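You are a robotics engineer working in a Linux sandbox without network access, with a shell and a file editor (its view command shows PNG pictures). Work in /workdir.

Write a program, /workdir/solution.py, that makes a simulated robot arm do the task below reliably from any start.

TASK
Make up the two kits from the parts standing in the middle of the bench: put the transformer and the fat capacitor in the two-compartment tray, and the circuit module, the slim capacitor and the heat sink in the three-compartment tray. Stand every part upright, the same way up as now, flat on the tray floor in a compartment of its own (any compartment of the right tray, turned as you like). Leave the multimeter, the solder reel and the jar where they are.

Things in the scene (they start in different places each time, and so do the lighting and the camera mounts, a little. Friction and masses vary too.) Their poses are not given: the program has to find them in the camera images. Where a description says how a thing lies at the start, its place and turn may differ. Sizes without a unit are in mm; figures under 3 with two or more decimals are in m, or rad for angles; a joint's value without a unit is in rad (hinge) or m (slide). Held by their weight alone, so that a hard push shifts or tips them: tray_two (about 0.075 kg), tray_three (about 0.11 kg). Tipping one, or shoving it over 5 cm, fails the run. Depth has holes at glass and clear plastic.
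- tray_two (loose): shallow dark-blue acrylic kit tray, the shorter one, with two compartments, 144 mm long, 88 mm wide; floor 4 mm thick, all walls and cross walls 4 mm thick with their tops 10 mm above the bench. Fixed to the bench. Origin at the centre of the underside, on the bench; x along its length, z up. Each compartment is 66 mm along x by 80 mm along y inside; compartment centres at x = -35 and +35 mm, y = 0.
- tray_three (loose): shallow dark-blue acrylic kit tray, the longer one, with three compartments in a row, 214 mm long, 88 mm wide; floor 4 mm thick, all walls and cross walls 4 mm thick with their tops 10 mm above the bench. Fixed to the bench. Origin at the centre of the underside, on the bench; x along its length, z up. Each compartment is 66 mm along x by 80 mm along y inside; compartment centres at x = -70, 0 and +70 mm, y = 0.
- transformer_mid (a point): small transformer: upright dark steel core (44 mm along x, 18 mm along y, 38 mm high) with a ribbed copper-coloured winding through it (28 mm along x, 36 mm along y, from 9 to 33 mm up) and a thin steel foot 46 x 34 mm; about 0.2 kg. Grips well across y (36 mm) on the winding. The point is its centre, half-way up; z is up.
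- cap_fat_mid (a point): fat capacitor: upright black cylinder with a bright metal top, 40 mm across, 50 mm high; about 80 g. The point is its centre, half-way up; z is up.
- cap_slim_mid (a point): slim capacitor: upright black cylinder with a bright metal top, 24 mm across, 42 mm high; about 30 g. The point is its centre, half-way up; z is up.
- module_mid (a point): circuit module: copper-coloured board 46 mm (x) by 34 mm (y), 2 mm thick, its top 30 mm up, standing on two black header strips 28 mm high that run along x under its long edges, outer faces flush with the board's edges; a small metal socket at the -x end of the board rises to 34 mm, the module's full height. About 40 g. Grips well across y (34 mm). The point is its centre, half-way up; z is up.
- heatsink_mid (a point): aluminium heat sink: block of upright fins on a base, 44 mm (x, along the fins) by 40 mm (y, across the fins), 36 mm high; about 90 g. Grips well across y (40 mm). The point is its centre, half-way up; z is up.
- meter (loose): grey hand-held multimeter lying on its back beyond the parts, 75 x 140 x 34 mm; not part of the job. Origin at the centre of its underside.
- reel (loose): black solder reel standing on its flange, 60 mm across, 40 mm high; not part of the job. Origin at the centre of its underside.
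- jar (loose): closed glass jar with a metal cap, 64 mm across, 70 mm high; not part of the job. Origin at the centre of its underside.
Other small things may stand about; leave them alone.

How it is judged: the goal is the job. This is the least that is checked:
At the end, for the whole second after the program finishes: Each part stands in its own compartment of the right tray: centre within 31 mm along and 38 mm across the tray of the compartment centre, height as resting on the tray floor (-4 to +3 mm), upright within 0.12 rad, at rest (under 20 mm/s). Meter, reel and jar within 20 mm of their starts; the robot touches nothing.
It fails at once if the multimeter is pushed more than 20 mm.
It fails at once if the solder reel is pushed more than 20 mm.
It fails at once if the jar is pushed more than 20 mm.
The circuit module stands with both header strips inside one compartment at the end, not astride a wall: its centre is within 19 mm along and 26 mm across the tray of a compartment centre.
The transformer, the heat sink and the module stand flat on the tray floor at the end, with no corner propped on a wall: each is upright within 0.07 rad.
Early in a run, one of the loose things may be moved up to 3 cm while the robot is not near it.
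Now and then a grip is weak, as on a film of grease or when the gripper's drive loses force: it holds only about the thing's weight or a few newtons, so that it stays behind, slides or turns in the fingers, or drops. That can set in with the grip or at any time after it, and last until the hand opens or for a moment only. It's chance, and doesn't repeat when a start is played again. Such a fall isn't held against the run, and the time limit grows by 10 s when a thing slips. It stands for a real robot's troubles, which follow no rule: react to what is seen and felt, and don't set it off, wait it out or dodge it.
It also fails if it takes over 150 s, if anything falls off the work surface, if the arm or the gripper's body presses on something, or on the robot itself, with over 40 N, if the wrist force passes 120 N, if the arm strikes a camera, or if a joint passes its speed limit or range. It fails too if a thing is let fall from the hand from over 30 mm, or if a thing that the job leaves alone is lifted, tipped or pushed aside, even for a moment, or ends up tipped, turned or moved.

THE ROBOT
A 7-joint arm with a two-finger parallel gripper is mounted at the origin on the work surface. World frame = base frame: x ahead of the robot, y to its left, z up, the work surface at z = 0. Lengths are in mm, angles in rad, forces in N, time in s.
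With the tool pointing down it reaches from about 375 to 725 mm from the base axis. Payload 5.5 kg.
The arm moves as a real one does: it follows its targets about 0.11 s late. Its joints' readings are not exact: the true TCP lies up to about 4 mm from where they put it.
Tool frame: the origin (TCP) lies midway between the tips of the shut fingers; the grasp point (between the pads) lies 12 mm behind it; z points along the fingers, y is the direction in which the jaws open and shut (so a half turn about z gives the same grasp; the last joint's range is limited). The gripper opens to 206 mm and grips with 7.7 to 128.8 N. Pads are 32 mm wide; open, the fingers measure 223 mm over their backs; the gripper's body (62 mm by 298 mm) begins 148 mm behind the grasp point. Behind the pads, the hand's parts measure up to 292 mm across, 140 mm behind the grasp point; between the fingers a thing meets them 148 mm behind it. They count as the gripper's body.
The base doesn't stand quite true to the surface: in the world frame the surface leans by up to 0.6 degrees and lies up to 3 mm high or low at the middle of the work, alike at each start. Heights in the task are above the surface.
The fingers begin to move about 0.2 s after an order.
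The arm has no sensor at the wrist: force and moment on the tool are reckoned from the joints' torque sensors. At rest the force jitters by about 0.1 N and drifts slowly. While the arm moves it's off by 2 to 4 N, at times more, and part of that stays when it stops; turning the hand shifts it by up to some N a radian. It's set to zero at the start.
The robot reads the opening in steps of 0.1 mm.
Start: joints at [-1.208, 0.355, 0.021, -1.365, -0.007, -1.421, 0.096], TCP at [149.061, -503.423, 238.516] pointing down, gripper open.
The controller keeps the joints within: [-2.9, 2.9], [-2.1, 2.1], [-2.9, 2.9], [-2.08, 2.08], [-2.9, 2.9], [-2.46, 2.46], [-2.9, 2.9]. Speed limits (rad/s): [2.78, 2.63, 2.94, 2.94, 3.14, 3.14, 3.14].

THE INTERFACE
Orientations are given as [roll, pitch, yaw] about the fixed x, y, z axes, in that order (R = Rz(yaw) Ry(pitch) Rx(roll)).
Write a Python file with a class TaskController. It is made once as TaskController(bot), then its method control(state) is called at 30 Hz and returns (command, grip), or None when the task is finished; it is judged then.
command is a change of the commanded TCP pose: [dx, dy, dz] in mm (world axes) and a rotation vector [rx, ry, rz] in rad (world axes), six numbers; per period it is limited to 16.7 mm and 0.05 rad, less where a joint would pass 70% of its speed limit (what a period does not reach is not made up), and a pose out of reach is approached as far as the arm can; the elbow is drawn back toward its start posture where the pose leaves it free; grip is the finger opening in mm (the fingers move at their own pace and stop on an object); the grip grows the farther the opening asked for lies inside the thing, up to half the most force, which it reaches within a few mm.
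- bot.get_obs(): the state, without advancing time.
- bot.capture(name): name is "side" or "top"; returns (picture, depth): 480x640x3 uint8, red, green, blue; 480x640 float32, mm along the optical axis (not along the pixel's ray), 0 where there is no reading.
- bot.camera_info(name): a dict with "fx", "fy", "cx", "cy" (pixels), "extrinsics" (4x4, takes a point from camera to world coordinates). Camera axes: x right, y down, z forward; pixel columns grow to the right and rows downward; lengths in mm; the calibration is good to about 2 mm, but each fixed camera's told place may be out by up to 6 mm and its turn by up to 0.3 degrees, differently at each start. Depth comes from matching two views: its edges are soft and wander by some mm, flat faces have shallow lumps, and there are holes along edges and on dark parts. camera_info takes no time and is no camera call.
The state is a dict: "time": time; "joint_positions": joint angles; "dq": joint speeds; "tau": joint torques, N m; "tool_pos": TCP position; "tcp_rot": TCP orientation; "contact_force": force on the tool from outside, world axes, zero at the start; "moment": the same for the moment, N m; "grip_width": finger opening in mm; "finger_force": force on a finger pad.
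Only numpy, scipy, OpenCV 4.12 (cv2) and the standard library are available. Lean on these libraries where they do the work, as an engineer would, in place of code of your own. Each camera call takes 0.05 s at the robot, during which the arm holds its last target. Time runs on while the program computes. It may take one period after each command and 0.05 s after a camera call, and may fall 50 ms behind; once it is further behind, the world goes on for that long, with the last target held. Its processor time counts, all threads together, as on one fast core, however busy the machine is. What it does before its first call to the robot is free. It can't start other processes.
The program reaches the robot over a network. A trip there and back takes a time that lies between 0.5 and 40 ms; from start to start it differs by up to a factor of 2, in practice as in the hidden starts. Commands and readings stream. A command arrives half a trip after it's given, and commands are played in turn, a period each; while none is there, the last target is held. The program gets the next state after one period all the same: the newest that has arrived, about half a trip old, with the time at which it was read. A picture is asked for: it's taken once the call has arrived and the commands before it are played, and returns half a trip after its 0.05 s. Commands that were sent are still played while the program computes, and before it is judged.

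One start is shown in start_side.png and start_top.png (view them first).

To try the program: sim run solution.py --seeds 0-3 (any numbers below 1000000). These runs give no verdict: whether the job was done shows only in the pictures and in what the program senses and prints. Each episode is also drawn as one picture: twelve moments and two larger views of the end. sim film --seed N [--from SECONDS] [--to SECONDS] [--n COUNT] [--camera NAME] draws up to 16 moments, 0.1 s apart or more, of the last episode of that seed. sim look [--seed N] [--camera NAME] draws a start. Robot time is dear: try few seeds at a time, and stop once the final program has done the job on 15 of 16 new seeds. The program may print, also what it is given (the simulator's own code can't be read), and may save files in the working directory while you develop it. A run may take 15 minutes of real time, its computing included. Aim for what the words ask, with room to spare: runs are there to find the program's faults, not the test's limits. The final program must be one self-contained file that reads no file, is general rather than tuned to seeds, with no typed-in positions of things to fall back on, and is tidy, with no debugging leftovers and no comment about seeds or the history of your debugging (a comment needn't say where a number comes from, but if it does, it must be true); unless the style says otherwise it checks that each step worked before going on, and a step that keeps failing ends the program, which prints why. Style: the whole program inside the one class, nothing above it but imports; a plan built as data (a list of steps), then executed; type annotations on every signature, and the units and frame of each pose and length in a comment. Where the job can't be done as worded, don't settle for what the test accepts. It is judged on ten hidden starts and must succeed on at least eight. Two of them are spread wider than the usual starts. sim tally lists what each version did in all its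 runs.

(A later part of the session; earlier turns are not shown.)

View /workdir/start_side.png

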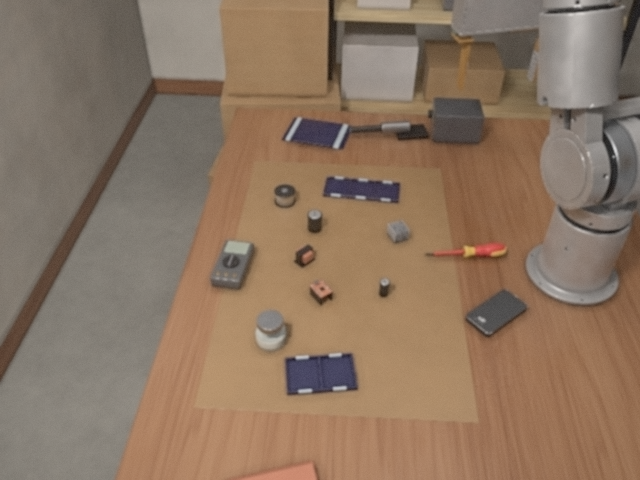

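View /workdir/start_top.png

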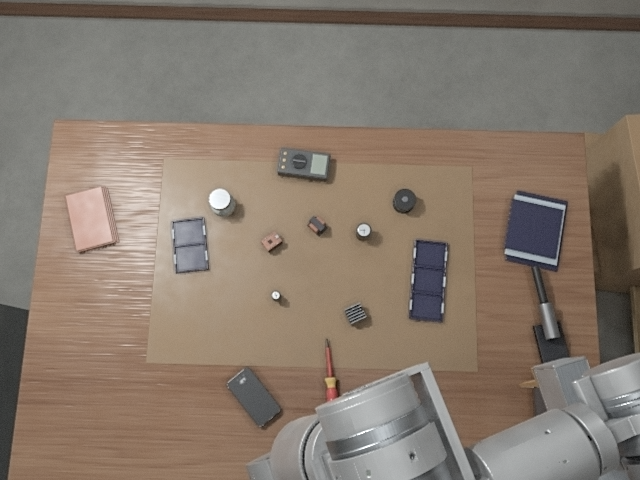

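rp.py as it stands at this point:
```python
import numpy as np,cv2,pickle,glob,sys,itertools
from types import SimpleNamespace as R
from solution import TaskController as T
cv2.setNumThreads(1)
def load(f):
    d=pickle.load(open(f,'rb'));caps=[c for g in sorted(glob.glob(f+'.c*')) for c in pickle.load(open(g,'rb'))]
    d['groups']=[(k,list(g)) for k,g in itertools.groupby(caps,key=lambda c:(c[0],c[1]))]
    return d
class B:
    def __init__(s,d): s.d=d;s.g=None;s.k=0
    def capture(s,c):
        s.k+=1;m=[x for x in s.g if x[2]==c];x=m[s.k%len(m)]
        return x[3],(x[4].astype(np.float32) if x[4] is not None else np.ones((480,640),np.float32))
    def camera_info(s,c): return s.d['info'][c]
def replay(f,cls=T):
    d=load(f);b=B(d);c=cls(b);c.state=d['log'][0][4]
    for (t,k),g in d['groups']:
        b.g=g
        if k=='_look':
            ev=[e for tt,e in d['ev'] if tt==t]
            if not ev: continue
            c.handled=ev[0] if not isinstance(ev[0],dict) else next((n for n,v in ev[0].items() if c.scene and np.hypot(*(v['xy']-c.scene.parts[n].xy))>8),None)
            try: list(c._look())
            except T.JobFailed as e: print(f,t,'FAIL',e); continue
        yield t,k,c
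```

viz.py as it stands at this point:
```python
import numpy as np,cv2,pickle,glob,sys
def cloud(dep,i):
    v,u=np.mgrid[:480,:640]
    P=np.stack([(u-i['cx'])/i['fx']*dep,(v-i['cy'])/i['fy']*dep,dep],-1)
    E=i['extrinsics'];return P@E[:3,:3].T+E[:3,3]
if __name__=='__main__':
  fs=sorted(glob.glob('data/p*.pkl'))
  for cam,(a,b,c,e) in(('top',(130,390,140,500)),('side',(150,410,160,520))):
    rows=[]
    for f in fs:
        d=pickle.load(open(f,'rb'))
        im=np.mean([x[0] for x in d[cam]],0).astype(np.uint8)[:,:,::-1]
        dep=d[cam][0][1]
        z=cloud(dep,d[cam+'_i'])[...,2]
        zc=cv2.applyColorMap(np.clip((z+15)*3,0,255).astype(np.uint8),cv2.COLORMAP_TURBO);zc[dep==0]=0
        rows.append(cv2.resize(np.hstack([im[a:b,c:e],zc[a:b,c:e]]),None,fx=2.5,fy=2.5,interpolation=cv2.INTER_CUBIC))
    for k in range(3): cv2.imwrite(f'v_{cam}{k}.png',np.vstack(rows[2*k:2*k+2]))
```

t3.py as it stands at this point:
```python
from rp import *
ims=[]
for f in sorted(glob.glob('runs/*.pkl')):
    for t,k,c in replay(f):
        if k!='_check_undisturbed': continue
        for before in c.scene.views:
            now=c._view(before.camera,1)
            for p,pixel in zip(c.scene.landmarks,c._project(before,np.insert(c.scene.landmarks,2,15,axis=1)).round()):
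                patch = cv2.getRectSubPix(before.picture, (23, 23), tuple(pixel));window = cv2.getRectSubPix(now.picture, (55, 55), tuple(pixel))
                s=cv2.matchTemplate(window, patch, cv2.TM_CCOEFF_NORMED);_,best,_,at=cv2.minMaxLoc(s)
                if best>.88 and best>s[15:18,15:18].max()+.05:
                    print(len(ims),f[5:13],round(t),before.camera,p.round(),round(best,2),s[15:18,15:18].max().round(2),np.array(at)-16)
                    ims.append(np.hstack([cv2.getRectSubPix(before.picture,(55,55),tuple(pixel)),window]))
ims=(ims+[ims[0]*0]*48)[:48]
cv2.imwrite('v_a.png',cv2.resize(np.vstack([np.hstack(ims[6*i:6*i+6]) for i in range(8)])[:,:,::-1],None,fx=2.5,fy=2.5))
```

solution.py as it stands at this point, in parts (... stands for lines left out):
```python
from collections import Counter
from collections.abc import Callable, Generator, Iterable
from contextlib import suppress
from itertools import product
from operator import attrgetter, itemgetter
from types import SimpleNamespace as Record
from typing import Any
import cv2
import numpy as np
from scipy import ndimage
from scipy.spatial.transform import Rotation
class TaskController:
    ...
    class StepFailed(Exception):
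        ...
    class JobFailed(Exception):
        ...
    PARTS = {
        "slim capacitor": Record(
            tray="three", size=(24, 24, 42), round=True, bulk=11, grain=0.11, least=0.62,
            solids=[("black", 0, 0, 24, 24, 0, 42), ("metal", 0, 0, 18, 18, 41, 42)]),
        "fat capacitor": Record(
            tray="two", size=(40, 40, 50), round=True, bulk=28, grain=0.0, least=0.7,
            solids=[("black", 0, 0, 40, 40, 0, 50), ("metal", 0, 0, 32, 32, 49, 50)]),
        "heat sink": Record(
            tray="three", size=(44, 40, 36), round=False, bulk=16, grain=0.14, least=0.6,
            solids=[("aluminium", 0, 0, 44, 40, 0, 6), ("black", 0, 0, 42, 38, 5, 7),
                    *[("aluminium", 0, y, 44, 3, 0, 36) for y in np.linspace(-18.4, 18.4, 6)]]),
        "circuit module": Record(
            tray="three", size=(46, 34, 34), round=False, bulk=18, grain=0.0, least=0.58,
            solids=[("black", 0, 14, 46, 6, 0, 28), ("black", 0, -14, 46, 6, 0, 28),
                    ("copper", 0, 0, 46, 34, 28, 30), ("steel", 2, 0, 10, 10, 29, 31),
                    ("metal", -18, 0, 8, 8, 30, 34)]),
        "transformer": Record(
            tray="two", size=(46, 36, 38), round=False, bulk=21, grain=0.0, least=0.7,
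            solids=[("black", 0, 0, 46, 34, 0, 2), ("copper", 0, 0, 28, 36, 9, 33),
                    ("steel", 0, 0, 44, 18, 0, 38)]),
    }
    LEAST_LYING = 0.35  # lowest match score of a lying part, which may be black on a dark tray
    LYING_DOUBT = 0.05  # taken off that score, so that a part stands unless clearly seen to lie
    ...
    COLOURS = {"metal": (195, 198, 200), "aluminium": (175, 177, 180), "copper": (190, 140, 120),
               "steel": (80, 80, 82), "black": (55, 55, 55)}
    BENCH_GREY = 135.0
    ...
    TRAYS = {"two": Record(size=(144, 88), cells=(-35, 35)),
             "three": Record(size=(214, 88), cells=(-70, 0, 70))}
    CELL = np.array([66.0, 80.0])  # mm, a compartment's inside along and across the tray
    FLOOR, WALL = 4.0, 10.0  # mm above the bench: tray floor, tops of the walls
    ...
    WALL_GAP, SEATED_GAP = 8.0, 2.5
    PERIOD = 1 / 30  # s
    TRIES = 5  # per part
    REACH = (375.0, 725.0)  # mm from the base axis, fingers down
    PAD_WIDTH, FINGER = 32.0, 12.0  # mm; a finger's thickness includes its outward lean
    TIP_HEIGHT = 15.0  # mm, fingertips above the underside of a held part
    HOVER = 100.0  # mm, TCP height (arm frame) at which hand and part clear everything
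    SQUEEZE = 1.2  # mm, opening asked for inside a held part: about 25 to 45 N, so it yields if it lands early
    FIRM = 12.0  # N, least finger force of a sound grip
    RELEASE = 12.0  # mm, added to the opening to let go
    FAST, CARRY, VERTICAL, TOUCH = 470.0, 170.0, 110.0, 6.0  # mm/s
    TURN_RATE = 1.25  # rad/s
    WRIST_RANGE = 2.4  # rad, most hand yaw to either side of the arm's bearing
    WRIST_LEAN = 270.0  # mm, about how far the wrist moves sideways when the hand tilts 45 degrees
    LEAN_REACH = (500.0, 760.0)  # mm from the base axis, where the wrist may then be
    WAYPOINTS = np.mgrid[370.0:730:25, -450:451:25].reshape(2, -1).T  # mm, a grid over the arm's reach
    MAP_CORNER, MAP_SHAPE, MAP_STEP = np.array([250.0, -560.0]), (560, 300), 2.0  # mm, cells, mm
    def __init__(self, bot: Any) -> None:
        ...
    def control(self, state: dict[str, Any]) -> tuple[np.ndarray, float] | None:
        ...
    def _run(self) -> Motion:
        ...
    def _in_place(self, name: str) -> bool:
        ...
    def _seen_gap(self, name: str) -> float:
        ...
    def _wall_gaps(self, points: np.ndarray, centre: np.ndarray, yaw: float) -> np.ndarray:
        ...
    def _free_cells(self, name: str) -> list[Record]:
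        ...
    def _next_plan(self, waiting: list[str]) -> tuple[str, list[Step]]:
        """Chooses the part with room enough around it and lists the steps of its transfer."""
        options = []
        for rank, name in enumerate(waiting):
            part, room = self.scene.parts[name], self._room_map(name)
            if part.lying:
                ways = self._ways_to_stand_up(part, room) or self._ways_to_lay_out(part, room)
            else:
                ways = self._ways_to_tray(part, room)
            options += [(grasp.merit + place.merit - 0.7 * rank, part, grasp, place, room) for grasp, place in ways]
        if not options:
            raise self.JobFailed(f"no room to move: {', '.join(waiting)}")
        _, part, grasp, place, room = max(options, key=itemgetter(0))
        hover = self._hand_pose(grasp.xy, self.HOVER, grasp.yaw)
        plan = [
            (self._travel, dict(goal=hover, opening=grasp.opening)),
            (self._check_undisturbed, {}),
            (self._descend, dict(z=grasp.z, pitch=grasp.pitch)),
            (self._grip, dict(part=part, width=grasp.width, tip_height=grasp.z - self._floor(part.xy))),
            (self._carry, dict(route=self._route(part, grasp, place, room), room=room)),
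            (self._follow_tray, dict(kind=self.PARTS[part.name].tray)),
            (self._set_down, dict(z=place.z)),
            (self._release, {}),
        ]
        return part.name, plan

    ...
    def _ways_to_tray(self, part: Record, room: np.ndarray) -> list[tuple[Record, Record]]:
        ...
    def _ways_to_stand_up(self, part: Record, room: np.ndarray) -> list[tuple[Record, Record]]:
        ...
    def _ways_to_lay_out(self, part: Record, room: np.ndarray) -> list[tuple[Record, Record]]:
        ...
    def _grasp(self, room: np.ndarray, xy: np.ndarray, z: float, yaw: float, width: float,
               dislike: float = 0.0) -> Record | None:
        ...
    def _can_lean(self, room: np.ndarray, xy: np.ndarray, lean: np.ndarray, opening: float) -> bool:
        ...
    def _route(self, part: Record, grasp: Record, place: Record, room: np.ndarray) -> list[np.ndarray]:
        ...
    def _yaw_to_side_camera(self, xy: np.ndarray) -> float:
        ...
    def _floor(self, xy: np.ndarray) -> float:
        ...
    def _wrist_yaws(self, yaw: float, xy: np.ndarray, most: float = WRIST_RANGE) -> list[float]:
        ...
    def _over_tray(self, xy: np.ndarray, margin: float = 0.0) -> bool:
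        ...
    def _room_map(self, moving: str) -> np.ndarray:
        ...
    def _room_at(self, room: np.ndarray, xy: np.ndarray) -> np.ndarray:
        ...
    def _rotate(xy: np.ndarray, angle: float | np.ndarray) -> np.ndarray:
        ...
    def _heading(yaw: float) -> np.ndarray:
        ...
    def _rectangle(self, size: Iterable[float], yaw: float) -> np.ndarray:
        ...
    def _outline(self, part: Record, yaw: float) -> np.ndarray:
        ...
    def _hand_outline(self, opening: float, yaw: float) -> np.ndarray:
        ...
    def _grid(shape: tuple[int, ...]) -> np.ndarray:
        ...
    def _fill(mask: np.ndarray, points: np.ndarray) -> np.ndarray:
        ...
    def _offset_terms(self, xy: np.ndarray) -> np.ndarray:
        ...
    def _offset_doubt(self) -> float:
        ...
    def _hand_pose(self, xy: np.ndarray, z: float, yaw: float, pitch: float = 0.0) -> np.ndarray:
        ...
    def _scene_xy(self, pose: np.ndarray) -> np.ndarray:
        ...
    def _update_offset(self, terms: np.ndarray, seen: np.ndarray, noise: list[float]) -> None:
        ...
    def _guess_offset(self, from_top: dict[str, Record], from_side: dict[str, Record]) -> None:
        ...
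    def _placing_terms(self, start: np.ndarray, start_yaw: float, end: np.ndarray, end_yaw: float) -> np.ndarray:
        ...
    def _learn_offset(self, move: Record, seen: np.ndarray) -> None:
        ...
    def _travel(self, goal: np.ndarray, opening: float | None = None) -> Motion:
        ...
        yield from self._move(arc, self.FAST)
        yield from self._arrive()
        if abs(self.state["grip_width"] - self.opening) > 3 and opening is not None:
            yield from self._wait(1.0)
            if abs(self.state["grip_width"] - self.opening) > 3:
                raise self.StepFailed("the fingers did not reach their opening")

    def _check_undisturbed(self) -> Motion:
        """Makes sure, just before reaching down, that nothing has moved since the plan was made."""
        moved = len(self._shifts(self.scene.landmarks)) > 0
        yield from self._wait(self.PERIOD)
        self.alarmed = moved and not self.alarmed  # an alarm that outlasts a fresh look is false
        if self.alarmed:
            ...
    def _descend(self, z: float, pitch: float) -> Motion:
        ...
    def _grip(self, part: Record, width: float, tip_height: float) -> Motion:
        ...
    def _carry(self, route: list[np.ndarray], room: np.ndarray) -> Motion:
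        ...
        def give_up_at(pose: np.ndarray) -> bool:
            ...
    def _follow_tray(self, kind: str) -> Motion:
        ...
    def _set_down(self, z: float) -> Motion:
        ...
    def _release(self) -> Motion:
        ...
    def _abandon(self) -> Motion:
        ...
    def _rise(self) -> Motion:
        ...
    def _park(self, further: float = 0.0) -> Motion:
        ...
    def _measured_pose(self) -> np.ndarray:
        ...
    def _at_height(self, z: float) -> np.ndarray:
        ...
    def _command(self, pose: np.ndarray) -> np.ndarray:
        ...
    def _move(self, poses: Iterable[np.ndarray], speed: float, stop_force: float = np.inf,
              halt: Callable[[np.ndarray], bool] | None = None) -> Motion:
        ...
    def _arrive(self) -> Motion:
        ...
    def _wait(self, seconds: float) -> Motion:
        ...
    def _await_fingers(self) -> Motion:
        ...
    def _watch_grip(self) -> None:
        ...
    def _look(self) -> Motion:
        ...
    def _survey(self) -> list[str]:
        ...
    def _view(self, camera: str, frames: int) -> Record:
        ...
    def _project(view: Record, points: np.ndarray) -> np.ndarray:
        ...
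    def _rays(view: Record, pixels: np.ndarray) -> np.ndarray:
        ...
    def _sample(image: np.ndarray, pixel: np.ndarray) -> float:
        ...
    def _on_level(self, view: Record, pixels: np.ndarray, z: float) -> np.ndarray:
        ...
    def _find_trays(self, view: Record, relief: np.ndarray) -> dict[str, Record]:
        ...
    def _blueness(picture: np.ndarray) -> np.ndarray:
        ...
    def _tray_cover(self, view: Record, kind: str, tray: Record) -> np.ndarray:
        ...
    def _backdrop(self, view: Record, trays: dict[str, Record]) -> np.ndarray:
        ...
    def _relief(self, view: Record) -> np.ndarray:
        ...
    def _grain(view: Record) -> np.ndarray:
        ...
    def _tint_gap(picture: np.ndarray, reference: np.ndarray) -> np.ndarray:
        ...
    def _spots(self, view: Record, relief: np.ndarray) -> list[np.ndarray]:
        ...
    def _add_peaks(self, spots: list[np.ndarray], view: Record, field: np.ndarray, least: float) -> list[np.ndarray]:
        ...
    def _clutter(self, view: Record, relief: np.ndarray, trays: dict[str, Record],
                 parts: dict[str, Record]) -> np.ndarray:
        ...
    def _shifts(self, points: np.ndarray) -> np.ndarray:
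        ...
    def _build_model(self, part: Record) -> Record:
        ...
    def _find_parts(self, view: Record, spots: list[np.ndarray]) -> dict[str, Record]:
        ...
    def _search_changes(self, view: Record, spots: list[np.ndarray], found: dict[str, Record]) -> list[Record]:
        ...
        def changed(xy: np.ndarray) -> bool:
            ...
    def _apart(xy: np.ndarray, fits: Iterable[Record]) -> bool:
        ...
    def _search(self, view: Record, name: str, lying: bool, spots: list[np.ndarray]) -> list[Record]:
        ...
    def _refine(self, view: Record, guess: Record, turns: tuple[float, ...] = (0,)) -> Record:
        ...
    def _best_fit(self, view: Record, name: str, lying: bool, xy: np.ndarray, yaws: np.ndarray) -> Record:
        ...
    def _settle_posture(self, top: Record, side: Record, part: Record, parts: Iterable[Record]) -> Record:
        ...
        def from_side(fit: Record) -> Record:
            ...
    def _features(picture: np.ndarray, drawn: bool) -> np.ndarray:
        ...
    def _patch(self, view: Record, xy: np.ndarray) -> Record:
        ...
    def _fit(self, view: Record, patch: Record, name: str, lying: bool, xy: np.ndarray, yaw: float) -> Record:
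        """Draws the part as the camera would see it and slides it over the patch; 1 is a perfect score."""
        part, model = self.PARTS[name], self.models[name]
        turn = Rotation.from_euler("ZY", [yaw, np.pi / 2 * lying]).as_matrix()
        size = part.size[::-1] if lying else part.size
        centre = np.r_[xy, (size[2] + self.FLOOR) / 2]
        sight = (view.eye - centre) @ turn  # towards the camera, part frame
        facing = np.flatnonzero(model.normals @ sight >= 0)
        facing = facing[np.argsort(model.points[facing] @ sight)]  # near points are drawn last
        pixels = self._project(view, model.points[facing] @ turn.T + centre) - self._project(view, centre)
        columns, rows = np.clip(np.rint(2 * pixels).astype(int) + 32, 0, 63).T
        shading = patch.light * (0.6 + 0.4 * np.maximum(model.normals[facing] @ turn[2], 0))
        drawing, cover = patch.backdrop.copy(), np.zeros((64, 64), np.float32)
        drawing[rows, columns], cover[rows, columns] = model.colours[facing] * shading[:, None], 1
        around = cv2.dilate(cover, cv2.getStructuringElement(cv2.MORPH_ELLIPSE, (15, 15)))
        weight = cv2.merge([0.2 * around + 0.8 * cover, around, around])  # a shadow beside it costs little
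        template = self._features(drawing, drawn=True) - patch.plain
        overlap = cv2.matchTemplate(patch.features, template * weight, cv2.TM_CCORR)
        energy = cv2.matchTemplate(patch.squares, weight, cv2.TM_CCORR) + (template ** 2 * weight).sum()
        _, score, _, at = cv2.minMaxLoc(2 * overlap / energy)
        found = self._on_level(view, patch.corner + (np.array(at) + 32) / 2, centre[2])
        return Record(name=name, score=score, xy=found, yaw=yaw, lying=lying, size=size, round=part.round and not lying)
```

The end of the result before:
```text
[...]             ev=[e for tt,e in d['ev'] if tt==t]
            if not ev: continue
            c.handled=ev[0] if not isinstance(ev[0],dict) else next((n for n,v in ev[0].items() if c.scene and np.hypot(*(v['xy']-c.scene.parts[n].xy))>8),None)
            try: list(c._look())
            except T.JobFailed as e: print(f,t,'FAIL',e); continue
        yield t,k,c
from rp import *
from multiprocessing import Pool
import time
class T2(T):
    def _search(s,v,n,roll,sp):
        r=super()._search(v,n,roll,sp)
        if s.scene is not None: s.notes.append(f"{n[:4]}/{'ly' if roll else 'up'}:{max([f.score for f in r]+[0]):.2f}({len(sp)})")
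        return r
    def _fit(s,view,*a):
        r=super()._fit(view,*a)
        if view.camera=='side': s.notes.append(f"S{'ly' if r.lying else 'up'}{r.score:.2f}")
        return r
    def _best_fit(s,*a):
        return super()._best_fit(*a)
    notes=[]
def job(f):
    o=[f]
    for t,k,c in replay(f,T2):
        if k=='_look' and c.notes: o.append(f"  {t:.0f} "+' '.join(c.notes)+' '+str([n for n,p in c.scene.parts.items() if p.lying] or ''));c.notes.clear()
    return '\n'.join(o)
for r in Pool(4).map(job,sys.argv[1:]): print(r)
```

```bash
cd /workdir && cat solution.py devtail.py > dev.py && sim run dev.py --seeds 102; ls runs old | head -50; df -h . | tail -1
```

```text
seed 102: ran (79.2 s, 6.3 s of it while the program computed)
  peaks (forces smoothed over 0.04 s; joint_speed as a share of its limit): {'wrist_N': 35.93, 'joint_speed': 0.32}
  printed:
    2.1 look circ:0.85 fat :0.90 heat:0.89 slim:0.89 tran:0.90 off [2.1 7.9] 4.8 placed []
       slim capacitor at [556.4  46.5  15.4] w 23.4 F 27.0 | carry z 55 F 27.0 | down [ 503.3 -394.8   19.5] landed True above 0.5
    19.3 look circ:0.84 fat :0.90 heat:0.90 slim:0.85 tran:0.89 off [9.6 4.9] 3.8 placed [('slim', 8, -12)]
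       fat capacitor at [614.  149.9  15.5] w 39.5 F 29.4 | carry z 63 F 29.4 | down [575.8 294.   18.8] landed True above -0.2
    36.0 look circ:0.85 fat :0.89 heat:0.90 slim:0.84 tran:0.91 off [10.3  7.5] 2.0 placed [('slim', 8, -12), ('fat ', -2, -3)]
       circuit module at [604.5 -43.8  15.3] w 33.9 F 46.0 | carry z 47 F 46.0 | down [ 425.5 -396.1   17.7] landed True above -1.3
    52.3 look circ:0.87 fat :0.88 heat:0.90 slim:0.84 tran:0.91 off [9.6 7.2] 1.6 placed [('slim', 8, -12), ('fat ', -1, -3), ('circ', -1, -2)]
    55.2 s, heat sink: something on the bench has moved
    59.1 look circ:0.86 fat :0.89 heat:0.90 slim:0.84 tran:0.91 off [9.6 7.2] 1.6 placed [('slim', 8, -12), ('fat ', -1, -3), ('circ', -1, -2)]
       heat sink at [ 561.  -147.3   15.6] w 39.8 F 44.7 | carry z 49 F 44.7 | down [ 565.9 -388.9   19.3] landed True above 0.3
    Stopped: cannot find: heat sink
    /workdir/runs/21566127.pkl
seed 102 drawn, picture: /workdir/pics/film_97_102.png
1 run
old:
18955997.pkl
18955997.pkl.c000
18955997.pkl.c020
18955997.pkl.c040
18968727.pkl
18968727.pkl.c000
18968727.pkl.c020
18968727.pkl.c040
18968842.pkl
18968842.pkl.c000
18968842.pkl.c020
18968842.pkl.c040
18974858.pkl
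18974858.pkl.c000
18974858.pkl.c020
18974858.pkl.c040
19038800.pkl
19038800.pkl.c000
19038800.pkl.c020
19038800.pkl.c040
19060132.pkl
19060132.pkl.c000
19060132.pkl.c020
19060132.pkl.c040
19078726.pkl
19078726.pkl.c000
19078726.pkl.c020
19078726.pkl.c040
19081710.pkl
19081710.pkl.c000
19081710.pkl.c020
19081710.pkl.c040
19233131.pkl
19233131.pkl.c000
19236169.pkl
19236169.pkl.c000
19241769.pkl
19241769.pkl.c000
19259780.pkl
19259780.pkl.c000
19259780.pkl.c020
19262118.pkl
19262118.pkl.c000
19283568.pkl
19283568.pkl.c000
19283568.pkl.c020
19304873.pkl
19304873.pkl.c000
19329681.pkl
/dev/vda        252G  5.2G   76G   7% /
```

```bash
cd /workdir && cat > t15.py <<'E'
from rp import *
f='runs/21566127.pkl'
d=load(f);print([(round(t,1),k,len(g)) for (t,k),g in d['groups']])
class T2(T):
    def _best_fit(s,v,name,lying,xy,yaws):
        r=super()._best_fit(v,name,lying,xy,yaws)
        if name=='heat sink' and s.scene is not None and s.handled==name:
            px=s._project(v,np.r_[r.xy,r.size[2]])
            raw=s._fit(v,s._patch(v,xy),name,lying,xy,r.yaw).score
            print('  hs',len(yaws),xy.round(),r.xy.round(),round(np.degrees(r.yaw)),'score %.2f raw %.2f bulk %.1f grain %.3f'%(r.score,raw,s._sample(v.bulk,px),s._sample(v.grain,px)))
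        return r
    def _backdrop(s,v,tr):
        r=super()._backdrop(v,tr)
        if v.camera=='top': s.v=v; s.bd=r
        return r
    def _shifts(s,pts):
        for before in (s.scene.top, s.scene.side):
            now=s._view(before.camera,1)
            for p,pixel in zip(pts,s._project(before, np.insert(pts, 2, 15, axis=1)).round()):
                patch = cv2.getRectSubPix(before.picture, (23, 23), tuple(pixel))
                old, new = (cv2.matchTemplate(cv2.getRectSubPix(view.picture, (55, 55), tuple(pixel)), patch, cv2.TM_CCOEFF_NORMED) for view in (before, now))
                _, best, _, at = cv2.minMaxLoc(new)
                if best > max(0.88, new[15:18, 15:18].max() + 0.05, old[at[::-1]] + 0.15):
                    print('shift',before.camera,p.round(),pixel,at,best,new[15:18,15:18].max(),old[at[::-1]],patch.std())
                    cv2.imwrite('sh.png',cv2.resize(np.hstack([cv2.getRectSubPix(v.picture,(75,75),tuple(pixel)) for v in (before,now)]),None,fx=5,fy=5)[...,::-1])
G=[]
class T3(T2):
    def __init__(s,b): super().__init__(b);G.append(s)
for t,k,c in replay(f,T3):
    if k=='_check_undisturbed': print(t);c._shifts(c.scene.landmarks)
c=G[0]
px=c._project(c.v,np.r_[560,-385,20.])
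cv2.imwrite('a.png',np.hstack([cv2.resize(cv2.getRectSubPix(i,(100,140),tuple(px+[0,25])),None,fx=5,fy=5) for i in (c.v.picture,c.bd)])[...,::-1])
E
OMP_NUM_THREADS=1 python3 t15.py
```

View /workdir/a.png

View /workdir/sh.png

```text
[(0.0, '_look', 4), (4.8, '_check_undisturbed', 2), (11.3, '_follow_tray', 2), (18.6, '_look', 4), (22.8, '_check_undisturbed', 2), (27.4, '_follow_tray', 2), (35.2, '_look', 4), (39.0, '_check_undisturbed', 2), (45.4, '_follow_tray', 2), (51.7, '_look', 4), (54.9, '_check_undisturbed', 2), (58.4, '_look', 4), (61.7, '_check_undisturbed', 2), (66.7, '_follow_tray', 2), (73.0, '_look', 4), (74.9, '_travel', 4), (76.7, '_travel', 4)]
4.7583
22.7833
39.0333
54.925
shift side [ 425. -575.] [380. 133.] (12, 27) 0.9307520985603333 0.16989636 0.25846952 35.91673
61.725
shift side [ 425. -575.] [380. 133.] (12, 27) 0.9287450909614563 0.17608236 0.25082716 35.970005
  hs 7 [ 571. -140.] [ 591. -148.] 69 score -0.20 raw 0.13 bulk -3.4 grain 0.005
  hs 3 [ 575. -386.] [ 583. -407.] 60 score 0.32 raw 0.36 bulk 15.5 grain 0.115
  hs 3 [ 597. -409.] [ 620. -388.] 120 score 0.25 raw 0.47 bulk 3.4 grain 0.023
  hs 3 [ 593. -344.] [ 615. -341.] 0 score 0.08 raw 0.34 bulk -1.6 grain 0.035
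  hs 3 [ 553. -384.] [ 575. -406.] 60 score 0.33 raw 0.33 bulk 16.3 grain 0.170
  hs 3 [ 547. -126.] [ 568. -135.] 60 score -0.22 raw 0.10 bulk -2.4 grain 0.007
  hs 3 [ 571. -140.] [ 590. -147.] 120 score -0.20 raw 0.13 bulk -3.5 grain 0.006
  hs 24 [ 575. -406.] [ 577. -408.] 90 score 0.46 raw 0.46 bulk 15.4 grain 0.140
  hs 24 [ 620. -388.] [ 627. -391.] 165 score 0.25 raw 0.51 bulk 1.7 grain 0.008
  hs 24 [ 615. -341.] [ 625. -357.] 45 score 0.08 raw 0.39 bulk -2.3 grain 0.009
  hs 14 [ 577. -408.] [ 584. -408.] 87 score 0.42 raw 0.47 bulk 14.4 grain 0.105
[ WARN:0@7.283] global loadsave.cpp:1063 imwrite_ Unsupported depth image for selected encoder is fallbacked to CV_8U.
Traceback (most recent call last):
  File "/workdir/t15.py", line 29, in <module>
    for t,k,c in replay(f,T3):
                 ~~~~~~^^^^^^
  File "/workdir/rp.py", line 23, in replay
    try: list(c._look())
         ~~~~^^^^^^^^^^^
  File "/workdir/solution.py", line 670, in _look
    yield from self._park(further)
  File "/workdir/solution.py", line 568, in _park
    start, outward = self.start.pose, np.sign(self.start.first_joint)
                     ^^^^^^^^^^^^^^^
AttributeError: 'types.SimpleNamespace' object has no attribute 'pose'
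```

```text
The path /workdir/a.png does not exist. Please provide a valid path.
```

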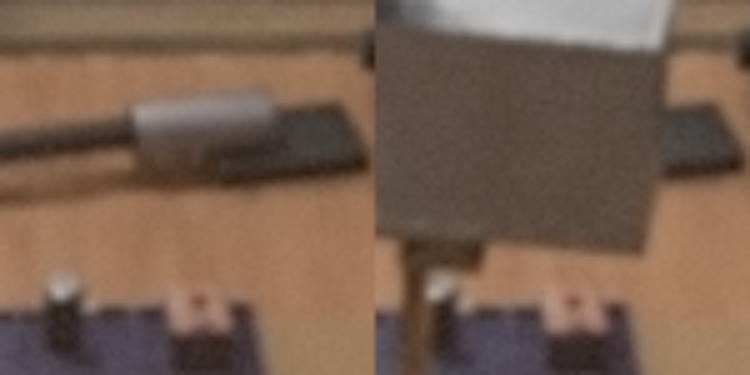

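```bash
cd /workdir && sed -i 's/^    def __init__(s,b): super().__init__(b);G.append(s)/&\n    def _park(s,f=0): yield/' t15.py && OMP_NUM_THREADS=1 python3 t15.py 2>&1 | tail -2
```

View /workdir/a.png

```text
  hs 14 [ 577. -408.] [ 584. -408.] 87 score 0.42 raw 0.47 bulk 14.4 grain 0.105
runs/21566127.pkl 73.0167 FAIL cannot find: heat sink
```

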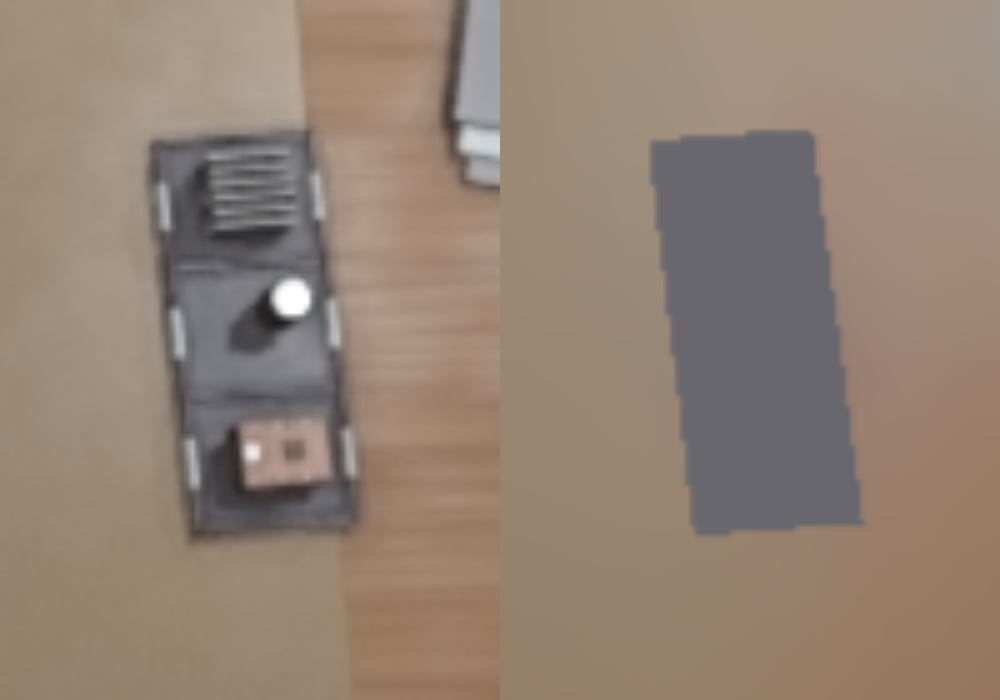

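```bash
cd /workdir && cp solution.py v96.py && cat > t16.py <<'E'
from rp import *
from multiprocessing import Pool
import inspect,textwrap,solution
K=float(sys.argv[1]); MODE=sys.argv[2]
src=textwrap.dedent(inspect.getsource(T._fit)).replace("0.8 * cover, around, around]","0.8 * cover, around, around, (0.2*around+0.8*cover)*(MODE=='all' or name=='heat sink')]")
ns=dict(vars(solution),MODE=MODE);exec(src,ns)
class T2(T):
    _fit=ns['_fit']
    @staticmethod
    def _features(picture,drawn):
        f=T._features(picture,drawn);g=f[...,0].copy()
        fine=g-cv2.GaussianBlur(g,(11,11),2.0)
        return np.dstack([f,K*np.sqrt(cv2.GaussianBlur(fine**2,(11,11),2.5))])
class B0:
    def __init__(s,d): s.d=d;s.k=0
    def capture(s,c): s.k+=1;return s.d[c][s.k%4]
    def camera_info(s,c): return s.d[c+'_i']
def job(f):
    d=pickle.load(open(f,'rb'));c=T(B0(d));c.state=d['st'];list(c._look())
    c2=T2(B0(d));top=c.scene.top;o=[]
    for n,p in c.scene.parts.items():
        fits=[c2._refine(top,x,(0,90)) for x in c2._search(top,n,False,list(c.scene.landmarks))]
        t=[x for x in fits if np.hypot(*(x.xy-p.xy))<8];fa=[x.score for x in fits if np.hypot(*(x.xy-p.xy))>=8]
        o.append((n,max([x.score for x in t]+[0]),max(fa+[0]),np.hypot(*(t[0].xy-p.xy)) if t else 99,abs((np.degrees(t[0].yaw-p.yaw)+90)%180-90)*(not p.round) if t else 99))
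    return [x[1:] for x in sorted(o)]
def job2(f):
    d=load(f);b=B(d);c=T(b);c.state=d['log'][0][4];looks=[g for (t,k),g in d['groups'] if k=='_look']
    b.g=looks[0]
    if c._survey(): return
    b.g=looks[-1];top=c._view('top',3);rel=c._relief(top);trays=c._find_trays(top,rel)
    trays.update({k:t for k,t in c.scene.trays.items() if k not in trays or np.hypot(*(trays[k].xy-t.xy))<4})
    top.backdrop=c._backdrop(top,trays);top.bulk,top.grain=cv2.blur(rel,(17,17)),c._grain(top)
    c2=T2(b);s=f
    for n in sorted(T.PARTS):
        k=T.PARTS[n].tray;t=trays[k];best=[]
        for cc in (c,c2):
            fits=[(cc._best_fit(top,n,False,xy,t.yaw+np.radians(np.add.outer([0,90,180,270],[-6,-3,0,3,6])).ravel()),xy) for xy in [t.xy+c._rotate(np.array([x,0.]),t.yaw) for x in T.TRAYS[k].cells]]
            fits.sort(key=lambda x:-x[0].score);best.append(fits)
        a,b2=best[0][0],best[1][0]
        s+=f" | {n[:4]} {a[0].score:.2f}({np.hypot(*(a[0].xy-a[1])):2.0f}) {b2[0].score:.2f}({np.hypot(*(b2[0].xy-b2[1])):2.0f}) f{best[1][1][0].score:.2f}"
    return s if d['log'][-1][0]>70 else None
P=Pool(4)
r=np.array(P.map(job,sorted(glob.glob('data/p*.pkl'))))
for i,n in enumerate(sorted(T.PARTS)): print(n,'true min/med',r[:,i,0].min().round(2),np.median(r[:,i,0]).round(2),'false max',r[:,i,1].max().round(2),'margin',(r[:,i,0]-r[:,i,1]).min().round(2),'dxy',r[:,i,2].max().round(1),'dyaw',r[:,i,3].max().round())
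for s in P.map(job2,sorted(glob.glob('old/*.pkl')+glob.glob('runs/*.pkl'))):
    if s: print(s)
E
export OMP_NUM_THREADS=1; python3 t16.py 0 hs | head -5; python3 t16.py 5 hs; python3 t16.py 4 all
```

```text
circuit module true min/med 0.71 0.81 false max 0.64 margin 0.17 dxy 0.0 dyaw 0.0
fat capacitor true min/med 0.86 0.9 false max 0.8 margin 0.11 dxy 0.0 dyaw 0.0
heat sink true min/med 0.89 0.95 false max 0.77 margin 0.15 dxy 1.9 dyaw 0.0
slim capacitor true min/med 0.81 0.86 false max 0.76 margin 0.13 dxy 0.0 dyaw 0.0
transformer true min/med 0.87 0.92 false max 0.8 margin 0.1 dxy 0.0 dyaw 0.0
circuit module true min/med 0.71 0.81 false max 0.64 margin 0.17 dxy 0.0 dyaw 0.0
fat capacitor true min/med 0.86 0.9 false max 0.8 margin 0.11 dxy 0.0 dyaw 0.0
heat sink true min/med 0.0 0.92 false max 0.78 margin -0.73 dxy 99.0 dyaw 99.0
slim capacitor true min/med 0.81 0.86 false max 0.76 margin 0.13 dxy 0.0 dyaw 0.0
transformer true min/med 0.87 0.92 false max 0.8 margin 0.1 dxy 0.0 dyaw 0.0
old/18955997.pkl | circ 0.25(21) 0.25(21) f0.05 | fat  0.87( 6) 0.87( 6) f-0.08 | heat 0.39(22) 0.51(21) f0.35 | slim 0.84( 2) 0.84( 2) f0.11 | tran 0.61(13) 0.61(13) f-0.03
old/18968727.pkl | circ 0.93( 2) 0.93( 2) f0.39 | fat  0.93( 4) 0.93( 4) f0.55 | heat 0.84( 2) 0.86( 1) f0.62 | slim 0.82( 5) 0.82( 5) f0.65 | tran 0.96( 2) 0.96( 2) f0.59
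old/18968842.pkl | circ 0.93( 1) 0.93( 1) f0.22 | fat  0.87( 3) 0.87( 3) f0.32 | heat 0.87( 4) 0.78( 3) f0.70 | slim 0.77( 5) 0.77( 5) f0.49 | tran 0.92( 1) 0.92( 1) f0.40
old/18974858.pkl | circ 0.95( 2) 0.95( 2) f0.35 | fat  0.89(11) 0.89(11) f0.58 | heat 0.85( 3) 0.83( 2) f0.66 | slim 0.87( 7) 0.87( 7) f0.60 | tran 0.94( 5) 0.94( 5) f0.50
old/19038800.pkl | circ 0.21(23) 0.21(23) f0.02 | fat  0.91( 5) 0.91( 5) f0.01 | heat 0.35(22) 0.49(22) f0.32 | slim 0.85( 7) 0.85( 7) f0.08 | tran 0.55(10) 0.55(10) f0.04
old/19060132.pkl | circ 0.95( 2) 0.95( 2) f0.26 | fat  0.87( 4) 0.87( 4) f0.36 | heat 0.81( 4) 0.90( 0) f0.69 | slim 0.78( 4) 0.78( 4) f0.53 | tran 0.91( 1) 0.91( 1) f0.37
old/19078726.pkl | circ 0.96( 4) 0.96( 4) f0.40 | fat  0.92( 5) 0.92( 5) f0.51 | heat 0.88( 2) 0.78( 8) f0.63 | slim 0.84(12) 0.84(12) f0.67 | tran 0.95( 3) 0.95( 3) f0.51
old/19081710.pkl | circ 0.95( 1) 0.95( 1) f0.46 | fat  0.90( 2) 0.90( 2) f0.49 | heat 0.95( 3) 0.90( 3) f0.51 | slim 0.85(19) 0.85(19) f0.57 | tran 0.95( 2) 0.95( 2) f0.50
old/19762568.pkl | circ 0.95( 4) 0.95( 4) f0.27 | fat  0.93( 2) 0.93( 2) f0.50 | heat 0.84( 4) 0.79( 4) f0.61 | slim 0.83( 6) 0.83( 6) f0.57 | tran 0.94( 3) 0.94( 3) f0.44
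old/20152930.pkl | circ 0.95( 5) 0.95( 5) f0.44 | fat  0.90( 8) 0.90( 8) f0.34 | heat 0.93( 2) 0.84( 4) f0.66 | slim 0.89(11) 0.89(11) f0.65 | tran 0.88( 2) 0.88( 2) f0.26
old/20189834.pkl | circ 0.94( 2) 0.94( 2) f0.53 | fat  0.80( 1) 0.80( 1) f0.07 | heat 0.94( 4) 0.83( 3) f0.56 | slim 0.81( 6) 0.81( 6) f0.73 | tran 0.83( 1) 0.83( 1) f0.14
old/20195328.pkl | circ 0.93( 1) 0.93( 1) f0.22 | fat  0.86( 6) 0.86( 6) f0.44 | heat 0.85( 5) 0.86( 4) f0.69 | slim 0.82( 8) 0.82( 8) f0.56 | tran 0.86( 1) 0.86( 1) f0.28
old/20207225.pkl | circ 0.93( 4) 0.93( 4) f0.29 | fat  0.92( 4) 0.92( 4) f0.33 | heat 0.83( 8) 0.80( 7) f0.48 | slim 0.58(16) 0.58(16) f0.25 | tran 0.91( 6) 0.91( 6) f0.35
old/20536104.pkl | circ 0.94( 2) 0.94( 2) f0.40 | fat  0.92( 4) 0.92( 4) f0.55 | heat 0.85( 4) 0.76( 3) f0.62 | slim 0.82( 3) 0.82( 3) f0.63 | tran 0.97( 1) 0.97( 1) f0.57
old/20538069.pkl | circ 0.95( 3) 0.95( 3) f0.46 | fat  0.90( 6) 0.90( 6) f0.53 | heat 0.94( 3) 0.86( 2) f0.59 | slim 0.86( 6) 0.86( 6) f0.64 | tran 0.93( 2) 0.93( 2) f0.49
old/20555330.pkl | circ 0.95( 4) 0.95( 4) f0.42 | fat  0.88( 2) 0.88( 2) f0.56 | heat 0.90( 4) 0.80( 2) f0.57 | slim 0.85( 3) 0.85( 3) f0.63 | tran 0.95( 1) 0.95( 1) f0.57
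old/20557544.pkl | circ 0.95( 1) 0.95( 1) f0.36 | fat  0.90( 5) 0.90( 5) f0.57 | heat 0.86( 3) 0.85( 3) f0.72 | slim 0.88( 7) 0.88( 7) f0.59 | tran 0.94( 7) 0.94( 7) f0.51
old/20688886.pkl | circ 0.30(19) 0.30(19) f0.19 | fat  0.91( 5) 0.91( 5) f0.31 | heat 0.87( 5) 0.86( 6) f0.70 | slim 0.83( 6) 0.83( 6) f0.62 | tran 0.90( 3) 0.90( 3) f0.34
runs/21566127.pkl | circ 0.87( 2) 0.87( 2) f0.11 | fat  0.89( 3) 0.89( 3) f-0.02 | heat 0.38(23) 0.62(25) f0.58 | slim 0.83(15) 0.83(15) f0.52 | tran 0.36(22) 0.36(22) f0.01
circuit module true min/med 0.74 0.82 false max 0.64 margin 0.19 dxy 1.9 dyaw 6.0
fat capacitor true min/med 0.87 0.9 false max 0.8 margin 0.12 dxy 1.4 dyaw 0.0
heat sink true min/med 0.87 0.92 false max 0.77 margin 0.13 dxy 5.0 dyaw 90.0
slim capacitor true min/med 0.83 0.89 false max 0.8 margin 0.08 dxy 1.9 dyaw 0.0
transformer true min/med 0.87 0.92 false max 0.8 margin 0.12 dxy 1.9 dyaw 3.0
old/18955997.pkl | circ 0.25(21) 0.35(22) f0.12 | fat  0.87( 6) 0.88( 6) f0.04 | heat 0.39(22) 0.49(21) f0.29 | slim 0.84( 2) 0.89( 2) f0.25 | tran 0.61(13) 0.63(13) f0.02
old/18968727.pkl | circ 0.93( 2) 0.91( 1) f0.47 | fat  0.93( 4) 0.93( 4) f0.61 | heat 0.84( 2) 0.86( 1) f0.57 | slim 0.82( 5) 0.86( 4) f0.74 | tran 0.96( 2) 0.93( 2) f0.62
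old/18968842.pkl | circ 0.93( 1) 0.93( 1) f0.36 | fat  0.87( 3) 0.89( 3) f0.44 | heat 0.87( 4) 0.79( 3) f0.64 | slim 0.77( 5) 0.86( 7) f0.70 | tran 0.92( 1) 0.92( 1) f0.47
old/18974858.pkl | circ 0.95( 2) 0.93( 2) f0.43 | fat  0.89(11) 0.90(10) f0.64 | heat 0.85( 3) 0.83( 2) f0.58 | slim 0.87( 7) 0.88( 7) f0.68 | tran 0.94( 5) 0.91( 4) f0.54
old/19038800.pkl | circ 0.21(23) 0.33(24) f0.08 | fat  0.91( 5) 0.91( 5) f0.12 | heat 0.35(22) 0.46(22) f0.27 | slim 0.85( 7) 0.87( 7) f0.32 | tran 0.55(10) 0.58(10) f0.12
old/19060132.pkl | circ 0.95( 2) 0.94( 2) f0.37 | fat  0.87( 4) 0.89( 5) f0.50 | heat 0.81( 4) 0.89( 0) f0.64 | slim 0.78( 4) 0.87( 4) f0.71 | tran 0.91( 1) 0.90( 1) f0.47
old/19078726.pkl | circ 0.96( 4) 0.95( 4) f0.47 | fat  0.92( 5) 0.92( 5) f0.58 | heat 0.88( 2) 0.78( 2) f0.61 | slim 0.84(12) 0.88(12) f0.78 | tran 0.95( 3) 0.94( 3) f0.55
old/19081710.pkl | circ 0.95( 1) 0.93( 1) f0.51 | fat  0.90( 2) 0.91( 2) f0.58 | heat 0.95( 3) 0.92( 3) f0.52 | slim 0.85(19) 0.87(18) f0.67 | tran 0.95( 2) 0.92( 2) f0.54
old/19762568.pkl | circ 0.95( 4) 0.95( 4) f0.42 | fat  0.93( 2) 0.94( 2) f0.58 | heat 0.84( 4) 0.79( 4) f0.56 | slim 0.83( 6) 0.89( 6) f0.74 | tran 0.94( 3) 0.93( 3) f0.49
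old/20152930.pkl | circ 0.95( 5) 0.92( 5) f0.50 | fat  0.90( 8) 0.91( 8) f0.49 | heat 0.93( 2) 0.85( 4) f0.61 | slim 0.89(11) 0.92(11) f0.76 | tran 0.88( 2) 0.88( 2) f0.39
old/20189834.pkl | circ 0.94( 2) 0.91( 2) f0.57 | fat  0.80( 1) 0.83( 2) f0.27 | heat 0.94( 4) 0.85( 3) f0.54 | slim 0.81( 6) 0.79( 6) f0.79 | tran 0.83( 1) 0.85( 1) f0.34
old/20195328.pkl | circ 0.93( 1) 0.92( 2) f0.39 | fat  0.86( 6) 0.89( 6) f0.57 | heat 0.85( 5) 0.86( 4) f0.63 | slim 0.82( 8) 0.89( 7) f0.75 | tran 0.86( 1) 0.85( 1) f0.38
old/20207225.pkl | circ 0.93( 4) 0.92( 4) f0.42 | fat  0.92( 4) 0.94( 4) f0.47 | heat 0.83( 8) 0.80( 7) f0.39 | slim 0.58(16) 0.74(15) f0.44 | tran 0.91( 6) 0.92( 6) f0.46
old/20536104.pkl | circ 0.94( 2) 0.92( 2) f0.48 | fat  0.92( 4) 0.93( 4) f0.61 | heat 0.85( 4) 0.77( 3) f0.59 | slim 0.82( 3) 0.86( 3) f0.73 | tran 0.97( 1) 0.95( 1) f0.60
old/20538069.pkl | circ 0.95( 3) 0.93( 2) f0.51 | fat  0.90( 6) 0.90( 6) f0.60 | heat 0.94( 3) 0.88( 2) f0.61 | slim 0.86( 6) 0.90( 5) f0.72 | tran 0.93( 2) 0.89( 2) f0.52
old/20555330.pkl | circ 0.95( 4) 0.93( 4) f0.49 | fat  0.88( 2) 0.89( 2) f0.62 | heat 0.90( 4) 0.82( 2) f0.54 | slim 0.85( 3) 0.90( 3) f0.73 | tran 0.95( 1) 0.93( 1) f0.59
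old/20557544.pkl | circ 0.95( 1) 0.92( 1) f0.44 | fat  0.90( 5) 0.91( 5) f0.64 | heat 0.86( 3) 0.84( 3) f0.67 | slim 0.88( 7) 0.90( 6) f0.69 | tran 0.94( 7) 0.92( 7) f0.55
old/20688886.pkl | circ 0.30(19) 0.42(10) f0.32 | fat  0.91( 5) 0.93( 5) f0.44 | heat 0.87( 5) 0.85( 6) f0.64 | slim 0.83( 6) 0.89( 6) f0.76 | tran 0.90( 3) 0.91( 3) f0.46
runs/21566127.pkl | circ 0.87( 2) 0.88( 2) f0.35 | fat  0.89( 3) 0.91( 3) f0.16 | heat 0.38(23) 0.57(25) f0.56 | slim 0.83(15) 0.88(15) f0.74 | tran 0.36(22) 0.41( 9) f0.13
```

```bash
cd /workdir && cat > t17.py <<'E'
from rp import *
import inspect,textwrap,solution
src=textwrap.dedent(inspect.getsource(T._fit)).replace("    _, score, _, at","    D.update(dr=drawing,t=template,m=2*overlap/energy,f=patch.features,w=weight)\n    _, score, _, at")
D={};ns=dict(vars(solution),D=D);exec(src,ns)
class T2(T): _fit=ns['_fit']
rows=[]
for f in ['runs/21566127.pkl','old/19060132.pkl','old/20557544.pkl','old/20538069.pkl']:
    d=load(f);b=B(d);c=T2(b);c.state=d['log'][0][4];looks=[g for (t,k),g in d['groups'] if k=='_look']
    b.g=looks[0];c._survey();b.g=looks[-1];top=c._view('top',3);rel=c._relief(top);trays=c.scene.trays
    top.backdrop=c._backdrop(top,trays);top.bulk,top.grain=cv2.blur(rel,(17,17)),c._grain(top)
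    t=trays['three'];cs=[t.xy+c._rotate(np.array([x,0.]),t.yaw) for x in (-70,0,70)]
    xy=max(cs,key=lambda xy:c._sample(cv2.blur(top.grain,(9,9)),c._project(top,np.r_[xy,40.]))-0.3*(np.hypot(*(xy-t.xy))<1))
    p=c._patch(top,xy);fs=[]
    for q in (0,np.pi/2):
        r=c._fit(top,p,'heat sink',False,xy,t.yaw+q);fs.append((D['m'][12:21,12:21].max(),q))
    r=c._fit(top,p,'heat sink',False,xy,t.yaw+max(fs)[1]);print(fs,r.score,p.light,p.backdrop[32,32])
    mid=c._project(top,np.r_[xy,22.]).round()
    z=lambda i:cv2.resize(np.dstack([i]*3) if i.ndim==2 else i,(256,256),interpolation=cv2.INTER_NEAREST)
    rows.append(np.hstack([z(cv2.resize(cv2.getRectSubPix(top.picture,(32,32),tuple(mid-.5)),None,fx=2,fy=2,interpolation=cv2.INTER_CUBIC)),z(D['dr']),z(128+100*D['f'][16:80,16:80,0]),z(128+100*D['t'][...,0]),z(D['m']*255)]))
cv2.imwrite('a.png',np.vstack(rows).clip(0,255).astype(np.uint8)[...,::-1])
E
OMP_NUM_THREADS=1 python3 t17.py
```

View /workdir/a.png

```text
[(np.float32(0.2682805), 0), (np.float32(0.30348146), 1.5707963267948966)] 0.37863078713417053 1.0666667222976685 [104.333336 102.666664 108.666664]
[(np.float32(0.8078897), 0), (np.float32(0.78339267), 1.5707963267948966)] 0.8078896999359131 0.6419752836227417 [58.       56.333336 65.333336]
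[(np.float32(0.78715944), 0), (np.float32(0.8519801), 1.5707963267948966)] 0.8519800901412964 0.980246901512146 [64.333336 65.333336 79.      ]
[(np.float32(0.92401713), 0), (np.float32(0.94004905), 1.5707963267948966)] 0.9400490522384644 0.9753086566925049 [64.       64.333336 80.666664]
```

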